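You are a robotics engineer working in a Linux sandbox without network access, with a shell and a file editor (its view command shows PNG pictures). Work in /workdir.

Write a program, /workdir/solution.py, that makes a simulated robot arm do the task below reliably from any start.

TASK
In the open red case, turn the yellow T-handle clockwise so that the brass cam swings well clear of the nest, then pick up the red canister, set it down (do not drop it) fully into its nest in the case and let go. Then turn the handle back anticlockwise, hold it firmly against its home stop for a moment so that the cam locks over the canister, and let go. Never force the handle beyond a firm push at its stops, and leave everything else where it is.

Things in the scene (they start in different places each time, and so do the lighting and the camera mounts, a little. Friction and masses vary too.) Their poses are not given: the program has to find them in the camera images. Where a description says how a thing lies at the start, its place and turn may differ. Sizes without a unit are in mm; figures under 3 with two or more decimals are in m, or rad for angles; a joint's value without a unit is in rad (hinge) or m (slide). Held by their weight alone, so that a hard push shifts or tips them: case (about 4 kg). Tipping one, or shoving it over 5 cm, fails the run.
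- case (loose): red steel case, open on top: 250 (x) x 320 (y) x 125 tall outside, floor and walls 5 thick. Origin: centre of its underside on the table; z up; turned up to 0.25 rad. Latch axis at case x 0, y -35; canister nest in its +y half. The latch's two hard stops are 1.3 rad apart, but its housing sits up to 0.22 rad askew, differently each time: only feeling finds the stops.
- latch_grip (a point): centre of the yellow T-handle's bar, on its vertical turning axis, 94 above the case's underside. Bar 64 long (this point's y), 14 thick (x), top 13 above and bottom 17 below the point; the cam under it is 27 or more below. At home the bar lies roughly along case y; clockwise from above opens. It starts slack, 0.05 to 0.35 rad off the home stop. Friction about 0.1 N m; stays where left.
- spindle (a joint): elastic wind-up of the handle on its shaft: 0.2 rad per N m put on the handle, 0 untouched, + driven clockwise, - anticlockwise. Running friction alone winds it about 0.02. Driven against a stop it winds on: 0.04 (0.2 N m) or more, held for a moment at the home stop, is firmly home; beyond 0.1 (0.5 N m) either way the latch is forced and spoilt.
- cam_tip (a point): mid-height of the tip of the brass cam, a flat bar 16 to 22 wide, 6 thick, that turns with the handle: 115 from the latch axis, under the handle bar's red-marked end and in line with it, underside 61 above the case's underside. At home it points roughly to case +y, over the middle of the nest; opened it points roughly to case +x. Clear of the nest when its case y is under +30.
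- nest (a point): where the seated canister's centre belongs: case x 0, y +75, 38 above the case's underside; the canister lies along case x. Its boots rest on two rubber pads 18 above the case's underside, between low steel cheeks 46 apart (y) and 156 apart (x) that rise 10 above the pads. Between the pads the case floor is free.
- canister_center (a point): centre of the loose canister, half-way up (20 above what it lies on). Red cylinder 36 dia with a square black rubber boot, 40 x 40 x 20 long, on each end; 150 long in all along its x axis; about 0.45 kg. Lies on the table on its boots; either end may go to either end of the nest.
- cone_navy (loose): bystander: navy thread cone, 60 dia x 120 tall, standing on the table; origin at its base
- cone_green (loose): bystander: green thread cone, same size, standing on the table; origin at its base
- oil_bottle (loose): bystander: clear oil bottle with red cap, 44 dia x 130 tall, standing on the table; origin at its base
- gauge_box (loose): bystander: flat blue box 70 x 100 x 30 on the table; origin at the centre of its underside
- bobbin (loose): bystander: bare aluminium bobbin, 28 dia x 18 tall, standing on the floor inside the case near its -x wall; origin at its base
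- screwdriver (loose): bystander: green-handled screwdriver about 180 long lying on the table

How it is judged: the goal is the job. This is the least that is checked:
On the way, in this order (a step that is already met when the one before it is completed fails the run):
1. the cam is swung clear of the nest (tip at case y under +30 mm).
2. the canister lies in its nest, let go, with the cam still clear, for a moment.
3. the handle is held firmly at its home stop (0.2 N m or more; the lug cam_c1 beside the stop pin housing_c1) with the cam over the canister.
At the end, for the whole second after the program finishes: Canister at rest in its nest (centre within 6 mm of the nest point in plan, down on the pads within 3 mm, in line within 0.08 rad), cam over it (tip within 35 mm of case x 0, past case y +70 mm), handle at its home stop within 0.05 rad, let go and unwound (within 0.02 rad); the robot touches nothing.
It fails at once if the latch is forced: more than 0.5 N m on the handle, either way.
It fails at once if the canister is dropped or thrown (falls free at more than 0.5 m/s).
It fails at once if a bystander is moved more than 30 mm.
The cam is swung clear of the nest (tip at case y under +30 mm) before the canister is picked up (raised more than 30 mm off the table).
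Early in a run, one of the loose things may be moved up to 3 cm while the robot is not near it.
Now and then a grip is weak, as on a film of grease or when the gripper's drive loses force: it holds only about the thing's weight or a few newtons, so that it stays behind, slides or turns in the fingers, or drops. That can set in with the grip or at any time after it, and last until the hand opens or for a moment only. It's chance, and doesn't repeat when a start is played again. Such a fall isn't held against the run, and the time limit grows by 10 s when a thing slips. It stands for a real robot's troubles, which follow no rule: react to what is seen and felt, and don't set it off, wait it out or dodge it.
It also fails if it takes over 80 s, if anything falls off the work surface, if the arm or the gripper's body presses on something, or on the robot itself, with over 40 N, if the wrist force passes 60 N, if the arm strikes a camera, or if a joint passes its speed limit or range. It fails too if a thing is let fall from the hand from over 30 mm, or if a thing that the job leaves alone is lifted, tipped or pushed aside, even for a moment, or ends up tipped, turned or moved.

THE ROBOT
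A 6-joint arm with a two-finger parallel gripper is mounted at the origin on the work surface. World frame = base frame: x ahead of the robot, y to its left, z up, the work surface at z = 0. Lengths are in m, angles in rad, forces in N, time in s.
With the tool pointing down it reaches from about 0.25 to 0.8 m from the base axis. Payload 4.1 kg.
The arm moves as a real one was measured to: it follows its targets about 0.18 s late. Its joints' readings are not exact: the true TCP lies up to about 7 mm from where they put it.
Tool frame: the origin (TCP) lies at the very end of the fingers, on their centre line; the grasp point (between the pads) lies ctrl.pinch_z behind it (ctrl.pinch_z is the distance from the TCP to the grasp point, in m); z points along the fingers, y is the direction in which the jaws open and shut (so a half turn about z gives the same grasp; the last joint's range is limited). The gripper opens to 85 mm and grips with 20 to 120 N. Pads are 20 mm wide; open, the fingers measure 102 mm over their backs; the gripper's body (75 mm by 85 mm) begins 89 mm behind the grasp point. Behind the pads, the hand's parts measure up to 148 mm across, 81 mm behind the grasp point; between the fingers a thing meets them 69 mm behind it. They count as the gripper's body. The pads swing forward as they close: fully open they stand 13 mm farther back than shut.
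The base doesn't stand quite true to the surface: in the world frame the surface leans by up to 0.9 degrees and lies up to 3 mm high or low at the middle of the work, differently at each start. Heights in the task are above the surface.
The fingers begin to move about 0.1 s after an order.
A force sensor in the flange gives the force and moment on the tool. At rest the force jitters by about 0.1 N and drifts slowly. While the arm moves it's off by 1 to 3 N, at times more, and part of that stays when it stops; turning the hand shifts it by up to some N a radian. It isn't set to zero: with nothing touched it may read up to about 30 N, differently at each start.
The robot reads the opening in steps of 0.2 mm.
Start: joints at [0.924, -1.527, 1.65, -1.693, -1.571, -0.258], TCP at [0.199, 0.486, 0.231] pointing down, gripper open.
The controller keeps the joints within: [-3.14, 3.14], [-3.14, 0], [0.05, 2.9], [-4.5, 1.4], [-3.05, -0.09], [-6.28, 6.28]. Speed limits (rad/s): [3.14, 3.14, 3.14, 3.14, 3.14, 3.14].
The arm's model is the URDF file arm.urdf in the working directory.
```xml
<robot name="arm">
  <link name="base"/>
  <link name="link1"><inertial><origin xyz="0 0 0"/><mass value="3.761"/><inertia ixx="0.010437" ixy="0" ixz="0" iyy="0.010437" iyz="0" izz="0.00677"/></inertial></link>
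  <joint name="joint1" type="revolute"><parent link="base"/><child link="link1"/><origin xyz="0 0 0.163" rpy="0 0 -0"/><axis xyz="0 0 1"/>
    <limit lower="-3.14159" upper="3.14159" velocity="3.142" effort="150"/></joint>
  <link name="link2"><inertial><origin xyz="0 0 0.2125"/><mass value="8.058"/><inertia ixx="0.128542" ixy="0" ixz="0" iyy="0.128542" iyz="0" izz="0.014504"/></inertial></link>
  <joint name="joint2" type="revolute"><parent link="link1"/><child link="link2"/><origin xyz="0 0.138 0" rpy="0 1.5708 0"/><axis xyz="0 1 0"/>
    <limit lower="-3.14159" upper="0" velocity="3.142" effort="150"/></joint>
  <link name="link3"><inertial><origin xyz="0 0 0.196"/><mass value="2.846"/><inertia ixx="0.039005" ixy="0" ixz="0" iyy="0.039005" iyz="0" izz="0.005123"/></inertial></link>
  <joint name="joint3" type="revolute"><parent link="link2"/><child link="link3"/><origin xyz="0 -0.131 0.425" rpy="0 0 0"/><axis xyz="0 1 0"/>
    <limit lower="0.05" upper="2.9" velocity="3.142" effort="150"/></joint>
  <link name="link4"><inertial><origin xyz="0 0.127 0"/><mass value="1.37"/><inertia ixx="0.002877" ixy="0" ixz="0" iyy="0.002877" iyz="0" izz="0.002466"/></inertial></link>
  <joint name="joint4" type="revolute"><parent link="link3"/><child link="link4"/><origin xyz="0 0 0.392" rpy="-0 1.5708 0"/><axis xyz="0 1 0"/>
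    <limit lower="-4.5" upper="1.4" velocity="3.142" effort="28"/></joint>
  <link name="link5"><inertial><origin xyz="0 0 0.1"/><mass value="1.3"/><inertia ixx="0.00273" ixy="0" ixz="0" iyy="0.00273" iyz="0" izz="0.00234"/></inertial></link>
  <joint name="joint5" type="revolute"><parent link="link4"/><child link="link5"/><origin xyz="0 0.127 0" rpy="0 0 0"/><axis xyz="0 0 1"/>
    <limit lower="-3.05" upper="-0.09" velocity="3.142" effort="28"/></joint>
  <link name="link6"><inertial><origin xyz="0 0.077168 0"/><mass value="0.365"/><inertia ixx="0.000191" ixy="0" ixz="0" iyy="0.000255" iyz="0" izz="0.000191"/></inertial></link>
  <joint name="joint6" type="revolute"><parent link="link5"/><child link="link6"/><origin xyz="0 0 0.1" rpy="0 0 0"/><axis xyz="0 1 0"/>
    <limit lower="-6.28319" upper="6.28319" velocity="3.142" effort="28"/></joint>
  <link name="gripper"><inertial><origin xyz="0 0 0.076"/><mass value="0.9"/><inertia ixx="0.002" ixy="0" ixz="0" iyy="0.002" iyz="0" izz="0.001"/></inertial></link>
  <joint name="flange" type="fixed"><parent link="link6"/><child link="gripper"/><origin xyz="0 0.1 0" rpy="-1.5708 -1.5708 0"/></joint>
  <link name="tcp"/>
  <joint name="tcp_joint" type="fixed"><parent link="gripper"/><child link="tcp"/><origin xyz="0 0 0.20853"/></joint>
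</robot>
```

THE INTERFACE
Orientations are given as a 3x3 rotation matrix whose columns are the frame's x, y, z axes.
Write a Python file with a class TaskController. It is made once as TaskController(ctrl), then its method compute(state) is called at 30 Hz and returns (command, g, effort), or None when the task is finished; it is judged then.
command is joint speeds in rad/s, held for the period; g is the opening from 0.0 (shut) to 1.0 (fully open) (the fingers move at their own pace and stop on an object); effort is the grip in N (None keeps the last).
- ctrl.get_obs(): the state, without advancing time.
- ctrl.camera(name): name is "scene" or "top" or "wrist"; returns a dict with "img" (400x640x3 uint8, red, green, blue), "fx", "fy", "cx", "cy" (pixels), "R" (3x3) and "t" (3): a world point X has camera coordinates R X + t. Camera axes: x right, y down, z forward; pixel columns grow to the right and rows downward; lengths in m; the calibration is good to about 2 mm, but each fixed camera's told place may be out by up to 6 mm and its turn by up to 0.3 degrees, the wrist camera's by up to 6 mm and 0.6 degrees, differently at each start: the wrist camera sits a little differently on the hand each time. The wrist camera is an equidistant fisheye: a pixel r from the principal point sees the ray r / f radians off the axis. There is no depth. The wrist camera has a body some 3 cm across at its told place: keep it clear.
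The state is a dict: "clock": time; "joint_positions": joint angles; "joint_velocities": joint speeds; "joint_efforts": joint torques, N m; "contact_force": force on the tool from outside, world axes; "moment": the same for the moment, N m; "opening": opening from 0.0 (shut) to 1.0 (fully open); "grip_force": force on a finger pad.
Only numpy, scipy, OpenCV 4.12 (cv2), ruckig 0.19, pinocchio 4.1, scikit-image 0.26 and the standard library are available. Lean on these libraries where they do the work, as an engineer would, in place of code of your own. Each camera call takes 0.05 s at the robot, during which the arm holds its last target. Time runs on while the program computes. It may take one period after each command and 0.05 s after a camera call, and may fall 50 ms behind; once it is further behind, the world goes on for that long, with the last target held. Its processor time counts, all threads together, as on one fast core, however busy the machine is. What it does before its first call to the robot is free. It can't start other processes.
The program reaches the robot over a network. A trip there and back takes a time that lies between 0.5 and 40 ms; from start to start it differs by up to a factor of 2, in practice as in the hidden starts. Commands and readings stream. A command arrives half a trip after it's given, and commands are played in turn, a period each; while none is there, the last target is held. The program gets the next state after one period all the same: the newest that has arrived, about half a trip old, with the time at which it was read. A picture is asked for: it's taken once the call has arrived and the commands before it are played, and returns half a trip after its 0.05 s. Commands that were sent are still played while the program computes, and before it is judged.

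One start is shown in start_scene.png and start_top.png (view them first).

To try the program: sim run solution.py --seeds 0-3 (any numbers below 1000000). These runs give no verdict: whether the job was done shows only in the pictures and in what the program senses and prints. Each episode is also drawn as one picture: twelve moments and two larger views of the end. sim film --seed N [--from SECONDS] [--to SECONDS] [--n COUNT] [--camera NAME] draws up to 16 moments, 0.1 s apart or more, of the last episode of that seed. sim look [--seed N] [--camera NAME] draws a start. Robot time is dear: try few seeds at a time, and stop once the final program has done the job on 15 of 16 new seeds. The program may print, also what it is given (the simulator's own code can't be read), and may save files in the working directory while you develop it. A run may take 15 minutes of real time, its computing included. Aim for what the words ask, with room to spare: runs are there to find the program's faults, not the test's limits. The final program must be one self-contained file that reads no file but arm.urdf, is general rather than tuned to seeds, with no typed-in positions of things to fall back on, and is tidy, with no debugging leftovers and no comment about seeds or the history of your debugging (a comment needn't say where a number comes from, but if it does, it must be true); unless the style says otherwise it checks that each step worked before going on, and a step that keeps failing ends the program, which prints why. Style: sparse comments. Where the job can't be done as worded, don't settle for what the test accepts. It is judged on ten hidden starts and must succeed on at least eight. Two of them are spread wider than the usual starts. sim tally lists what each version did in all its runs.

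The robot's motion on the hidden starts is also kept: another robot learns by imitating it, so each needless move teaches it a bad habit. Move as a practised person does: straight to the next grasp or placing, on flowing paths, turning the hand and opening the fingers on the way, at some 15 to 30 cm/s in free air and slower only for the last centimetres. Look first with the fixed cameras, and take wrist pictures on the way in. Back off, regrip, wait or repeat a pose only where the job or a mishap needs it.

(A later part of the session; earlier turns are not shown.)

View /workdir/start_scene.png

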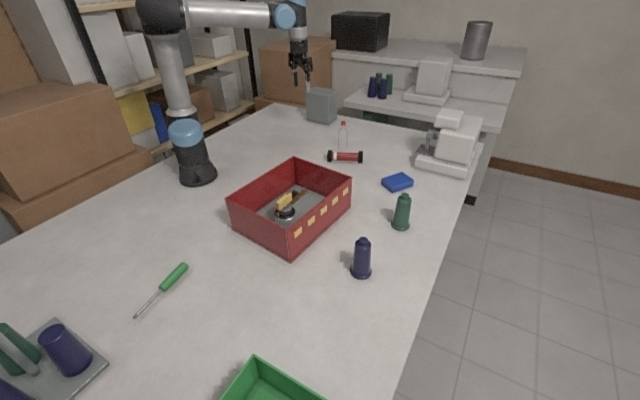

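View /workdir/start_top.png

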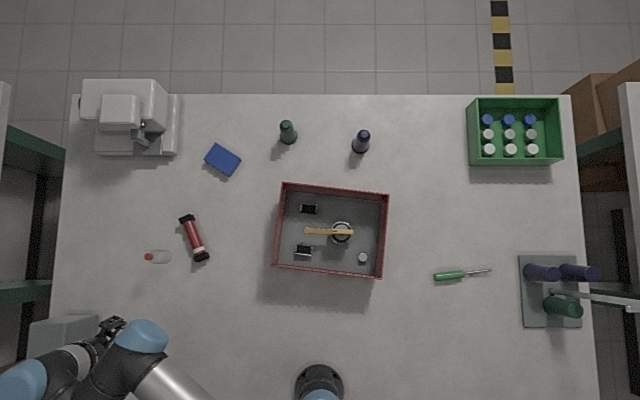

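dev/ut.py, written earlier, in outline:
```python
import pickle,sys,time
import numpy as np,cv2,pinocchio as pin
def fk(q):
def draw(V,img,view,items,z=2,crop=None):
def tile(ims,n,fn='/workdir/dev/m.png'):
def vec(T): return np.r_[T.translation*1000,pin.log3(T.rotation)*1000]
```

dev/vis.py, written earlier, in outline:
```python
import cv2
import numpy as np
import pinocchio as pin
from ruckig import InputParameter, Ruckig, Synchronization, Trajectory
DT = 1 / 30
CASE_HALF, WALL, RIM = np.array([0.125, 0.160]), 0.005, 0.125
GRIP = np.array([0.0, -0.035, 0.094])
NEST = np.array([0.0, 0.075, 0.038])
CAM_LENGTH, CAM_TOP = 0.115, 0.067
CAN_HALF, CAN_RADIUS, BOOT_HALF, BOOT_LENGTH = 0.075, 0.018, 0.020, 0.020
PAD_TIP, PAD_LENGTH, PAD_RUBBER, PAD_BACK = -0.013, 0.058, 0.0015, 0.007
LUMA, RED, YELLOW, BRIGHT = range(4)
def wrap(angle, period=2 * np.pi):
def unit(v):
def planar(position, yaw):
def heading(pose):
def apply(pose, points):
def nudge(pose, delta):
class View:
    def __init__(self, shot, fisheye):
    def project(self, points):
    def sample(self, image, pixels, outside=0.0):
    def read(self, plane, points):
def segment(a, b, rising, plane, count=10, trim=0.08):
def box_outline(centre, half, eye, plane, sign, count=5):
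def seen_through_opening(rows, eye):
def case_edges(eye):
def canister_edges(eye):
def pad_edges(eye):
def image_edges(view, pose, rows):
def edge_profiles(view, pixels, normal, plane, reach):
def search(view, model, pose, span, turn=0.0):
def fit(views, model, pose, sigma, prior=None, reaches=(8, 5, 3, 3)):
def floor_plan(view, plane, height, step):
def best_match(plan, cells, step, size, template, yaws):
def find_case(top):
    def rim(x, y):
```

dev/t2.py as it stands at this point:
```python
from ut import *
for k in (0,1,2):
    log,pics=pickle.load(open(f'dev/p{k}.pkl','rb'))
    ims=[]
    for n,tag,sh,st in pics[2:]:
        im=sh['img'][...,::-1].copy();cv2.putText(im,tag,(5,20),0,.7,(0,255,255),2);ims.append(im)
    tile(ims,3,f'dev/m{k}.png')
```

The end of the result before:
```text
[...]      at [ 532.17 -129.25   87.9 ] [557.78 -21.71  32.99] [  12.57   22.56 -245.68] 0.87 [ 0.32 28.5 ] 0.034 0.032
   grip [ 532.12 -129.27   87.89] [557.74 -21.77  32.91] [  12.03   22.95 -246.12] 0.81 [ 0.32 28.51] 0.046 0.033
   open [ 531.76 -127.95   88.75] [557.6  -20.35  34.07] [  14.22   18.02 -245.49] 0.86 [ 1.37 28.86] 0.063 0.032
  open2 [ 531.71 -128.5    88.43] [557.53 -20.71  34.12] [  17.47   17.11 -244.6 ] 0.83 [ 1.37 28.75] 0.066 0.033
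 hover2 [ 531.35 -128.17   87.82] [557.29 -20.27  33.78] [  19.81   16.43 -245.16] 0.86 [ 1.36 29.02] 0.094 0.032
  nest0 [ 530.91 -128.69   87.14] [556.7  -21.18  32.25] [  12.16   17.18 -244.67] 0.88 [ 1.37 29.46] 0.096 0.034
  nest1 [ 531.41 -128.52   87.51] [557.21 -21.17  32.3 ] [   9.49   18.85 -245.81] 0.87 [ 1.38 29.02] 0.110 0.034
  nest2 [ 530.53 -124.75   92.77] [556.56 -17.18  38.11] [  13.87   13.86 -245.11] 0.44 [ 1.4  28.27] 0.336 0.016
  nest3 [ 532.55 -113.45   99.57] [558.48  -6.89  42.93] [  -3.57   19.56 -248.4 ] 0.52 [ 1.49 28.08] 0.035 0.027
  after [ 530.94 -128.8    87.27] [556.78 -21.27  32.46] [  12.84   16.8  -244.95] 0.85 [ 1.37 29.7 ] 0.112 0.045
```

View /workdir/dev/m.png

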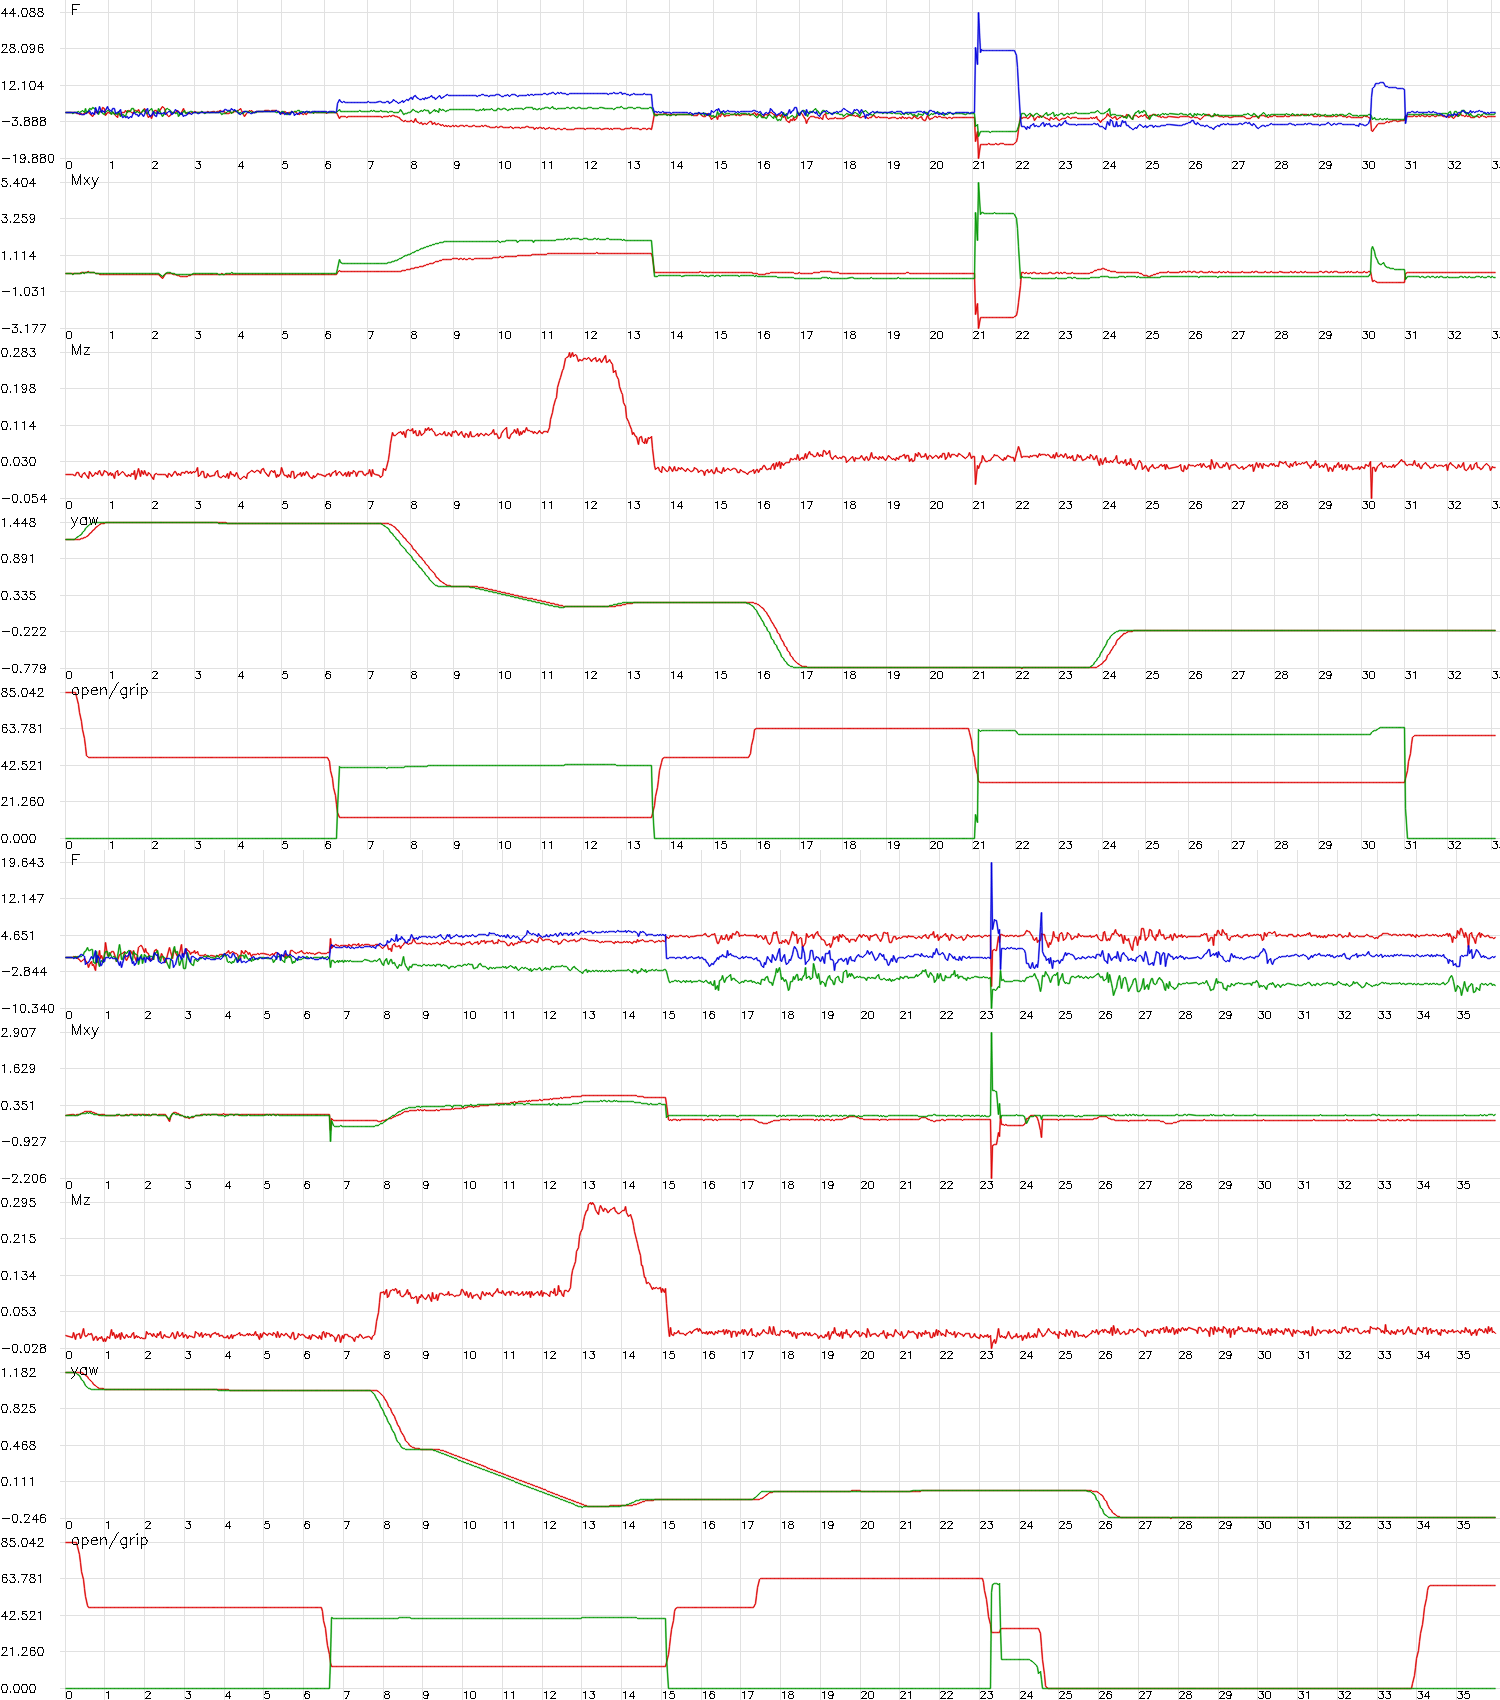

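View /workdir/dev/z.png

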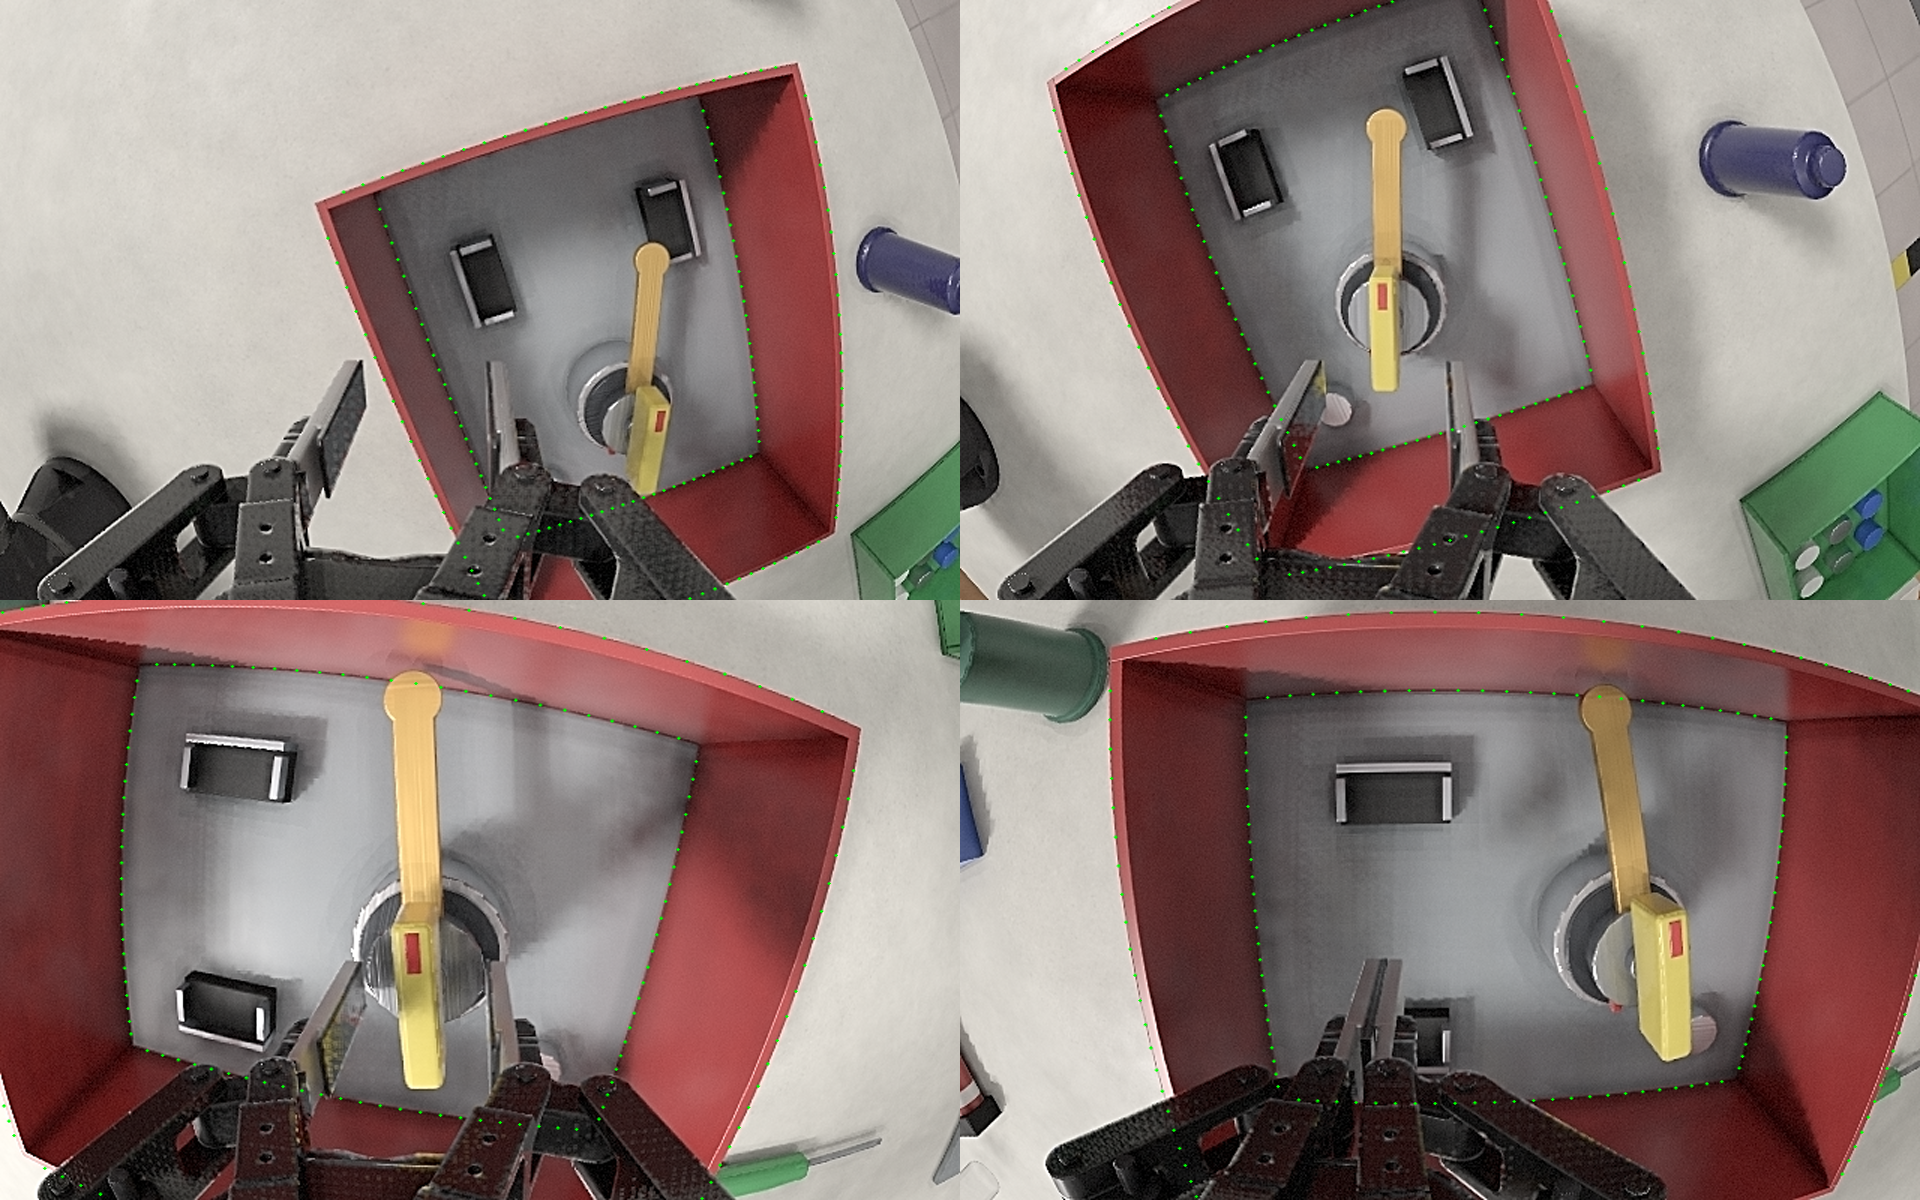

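```bash
cd /workdir; cat > dev/t5.py <<'E'
from ut import *
import vis as V
ims=[]
def rect(v,img,pose,x0,x1,y0,y1,z,lines,s=.00025):
    x,y=np.meshgrid(np.arange(x0,x1,s),np.arange(y1,y0,-s))
    u=v.project(V.apply(pose,np.dstack([x,y,x*0+z]))).astype('f4')
    im=cv2.remap(np.ascontiguousarray(img[...,::-1]),u,None,cv2.INTER_CUBIC)
    for (a,b,c,d) in lines:
        cv2.rectangle(im,(round((a-x0)/s),round((y1-b)/s)),(round((c-x0)/s),round((y1-d)/s)),(0,255,0),1)
    return im
for k in (0,1,2):
    log,pics=pickle.load(open(f'dev/p{k}.pkl','rb'))
    top=V.View(pics[0][2],False);case,_=V.find_case(top)
    w=V.View(pics[1][2],True);T=fk(pics[1][3]['joint_positions'])
    p=V.search(w,V.pad_edges,T,.009);p,_=V.fit([w],V.pad_edges,p,[.004]*3+[.006]*3,T,reaches=(4,3,2,2))
    mount=p.inverse()*w.pose;nom=T.inverse()*w.pose
    P={tag:(sh,st) for n,tag,sh,st in pics if n=='wrist'}
    def view(tag):
        v=V.View(P[tag][0],True);v.pose=v.pose*nom.inverse()*mount;return v
    v=view('hover');c=V.search(v,V.case_edges,case,.035,.06);case,s=V.fit([v],V.case_edges,c,[.02,.02,.01,.015,.015,.1],case)
    for tag in('low','open2'):
        v=view(tag);c,s=V.fit([v],V.case_edges,case,[.02,.02,.01,.015,.015,.1]);a,_=V.handle_angle(v,c)
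        rows=V.case_edges(c.actInv(v.pose.translation))
        out=[]
        for key in np.unique(np.round(np.c_[rows[:,2],rows[:,6:8]],4),axis=0):
            r=rows[np.all(np.round(np.c_[rows[:,2],rows[:,6:8]],4)==key,1)]
            u,n,J,pl=V.image_edges(v,c,r)
            if len(u)>4:
                pr=V.edge_profiles(v,u,n,pl,4).mean(0).clip(0)**3;out.append('%s:%.2f'%(key*[1000,1,1],pr@np.arange(-4,5)/pr.sum()))
        print(tag,*out)
        H=c*V.planar(V.GRIP,np.pi/2-a)
        ims.append(np.hstack([rect(v,P[tag][0]['img'],c,-.1,.1,.04,.11,.028,[(-.078,.052,.078,.098)]),rect(v,P[tag][0]['img'],H,-.05,.05,-.035,.035,.013,[(-.032,-.007,.032,.007)]),rect(v,P[tag][0]['img'],H,.02,.14,-.035,.035,-.027,[(.03,-.008,.115,.008)])]))
    T=lambda tag:fk(P[tag][1]['joint_positions'])
    can=T('canat')*pin.SE3(np.diag([1.,-1,-1]),np.array([0.025*(k==1),0,-.012]))
    for tag in('canmove','can','canat','cangrip'):
        v=view(tag);c,s=V.fit([v],V.canister_edges,can,[.02,.02,.01,.015,.015,.1],reaches=(16,8,5,3,3));print(tag,vec(c),s,T(tag).actInv(c.translation)*1000)
    hand=T(tag).inverse()*c
    for tag in('lifted','nest0','nest1','nest3'):
        v=view(tag);c,s=V.fit([v],V.canister_edges,T(tag)*hand,[.02,.02,.01,.015,.015,.1]);print(tag,vec(c),s,T(tag).actInv(c.translation)*1000,case.actInv(c.translation)*1000)
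    v=view('after');cc,s=V.fit([v],V.case_edges,case,[.02,.02,.01,.015,.015,.1]);c,s=V.fit([v],V.canister_edges,cc*V.planar(V.NEST,0),[.02,.02,.01,.015,.015,.1]);print('after',vec(cc.inverse()*c),s)
tile(ims,1)
E
python dev/t5.py
```

View /workdir/dev/m.png

```text
low [ 5. -1. -0.]:-0.43 [ 5. -0. -1.]:-0.10 [5. 1. 0.]:-0.53 [125.  -1.  -0.]:-0.21 [125.   0.   1.]:-0.56 [125.   1.   0.]:-0.27
open2 [ 5. -1. -0.]:-0.33 [ 5. -0. -1.]:-0.10 [5. 0. 1.]:0.24 [5. 1. 0.]:-1.49 [125.  -1.  -0.]:-0.29 [125.   0.   1.]:-0.33 [125.   1.   0.]:0.59
canmove [ 479.85  326.36    8.83    6.7    11.51 -777.53] 0.9021739130434783 [ -3.4   -5.64 149.7 ]
can [ 480.5   326.59    8.02   -0.85   14.2  -778.4 ] 0.8804347826086957 [-2.88 -6.54 82.05]
canat [ 481.27  326.54   10.35  -12.68   14.29 -783.27] 0.7608695652173914 [  0.55  -0.53 -14.14]
cangrip [ 481.3   326.31   11.71   -3.15   15.   -780.75] 0.6956521739130435 [  0.43  -0.31 -14.27]
lifted [ 480.88  326.74  177.7    -5.14   20.8  -778.89] 0.6630434782608695 [  0.26  -0.64 -13.32] [-126.98  324.86  180.65]
nest0 [ 552.11   58.55  178.      1.9    19.95 -214.86] 0.6521739130434783 [  0.26  -0.52 -13.52] [ -1.51  77.39 185.21]
nest1 [ 551.93   59.1    93.51   -1.9    25.72 -222.52] 0.6630434782608695 [  0.    -1.11 -13.15] [ -0.98  76.86 100.71]
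nest3 [ 553.5    57.94   28.04   -9.09  -11.98 -215.92] 0.5108695652173914 [  0.76  -0.48 -16.66] [ 1.43 75.24 35.28]
after [  2.72  75.08  39.56  11.3   -9.97 -13.08] 0.7065217391304348
low [ 5. -1. -0.]:-0.31 [ 5. -0. -1.]:-0.01 [5. 0. 1.]:0.10 [5. 1. 0.]:-0.52 [125.  -1.  -0.]:-0.16 [125.  -0.  -1.]:1.76 [125.   0.   1.]:-0.60 [125.   1.   0.]:-0.04
open2 [ 5. -1. -0.]:-0.19 [ 5. -0. -1.]:-0.38 [5. 0. 1.]:0.11 [5. 1. 0.]:-0.85 [125.  -1.  -0.]:-0.12 [125.  -0.  -1.]:1.12 [125.   0.   1.]:-0.33
canmove [482.5  325.65   3.78  -3.37  -0.65 140.6 ] 0.7317073170731707 [ 18.03  24.47 154.77]
can [482.65 325.34  10.97 -11.16  12.83 143.32] 0.6463414634146342 [18.53 24.79 79.11]
canat [483.13 326.29  11.06   9.41  30.6  140.63] 0.717391304347826 [25.66 -2.15 -9.02]
cangrip [483.61 326.54   8.4   -6.76  23.7  138.89] 0.717391304347826 [26.   -1.93 -5.73]
lifted [483.45 326.26 167.99 -19.06  30.91 132.2 ] 0.6630434782608695 [26.16 -2.13 -3.44] [-83.64 326.68 173.48]
nest0 [640.47 106.05 170.49   1.49  41.79 249.02] 0.5869565217391305 [26.   -2.17 -5.92] [ 21.77  77.68 179.54]
nest1 [640.88 105.77  86.02   1.92  24.78 248.08] 0.6304347826086957 [26.35 -1.9  -6.75] [24.49 77.11 95.12]
nest3 [640.26 105.15  33.2    6.2   25.87 265.36] 0.6521739130434783 [25.31 -1.36 -9.93] [25.23 76.5  42.3 ]
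after [  2.64  72.71  63.25 -14.13 -11.44  -1.4 ] 0.45652173913043476
low [ 5. -1. -0.]:-0.22 [ 5. -0. -1.]:0.05 [5. 0. 1.]:0.29 [5. 1. 0.]:-0.25 [125.  -1.  -0.]:-0.10 [125.   0.   1.]:-0.40 [125.   1.   0.]:-0.08
open2 [ 5. -1. -0.]:-0.68 [ 5. -0. -1.]:-0.11 [5. 0. 1.]:0.17 [5. 1. 0.]:-0.71 [125.  -1.  -0.]:-0.20 [125.   0.   1.]:-0.23
canmove [540.24 394.08  -0.46  -1.09  -7.87  11.5 ] 0.9456521739130435 [-12.63  22.35 159.04]
can [541.15 393.6   12.73   1.59  17.3   18.59] 0.8152173913043478 [-11.41  22.78  77.34]
canat [542.33 394.01  13.17  19.37  11.01  21.74] 0.8152173913043478 [  1.16  -0.4  -12.21]
cangrip [542.37 394.39  13.09  19.84  11.54  21.18] 0.717391304347826 [  1.08  -0.81 -12.  ]
lifted [545.32 393.67 183.58  20.61  12.61  30.61] 0.3804347826086957 [  4.11   0.01 -18.66] [-115.14  476.34  182.06]
nest0 [ 562.03  -23.51  183.3    15.27    9.26 -244.86] 0.35365853658536583 [  5.61   0.9  -18.29] [  2.25  75.72 188.49]
nest1 [ 561.37  -23.4   100.69   17.77   13.84 -252.45] 0.32926829268292684 [  4.92   0.86 -17.71] [  3.41  74.83 105.89]
nest3 [ 559.65  -23.99   27.97   11.43   14.56 -263.23] 0.4673913043478261 [  3.39   1.85 -17.07] [ 3.5  73.1  33.17]
after [  2.98  73.12  37.14  -3.09 -14.06  -3.86] 0.42391304347826086
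```

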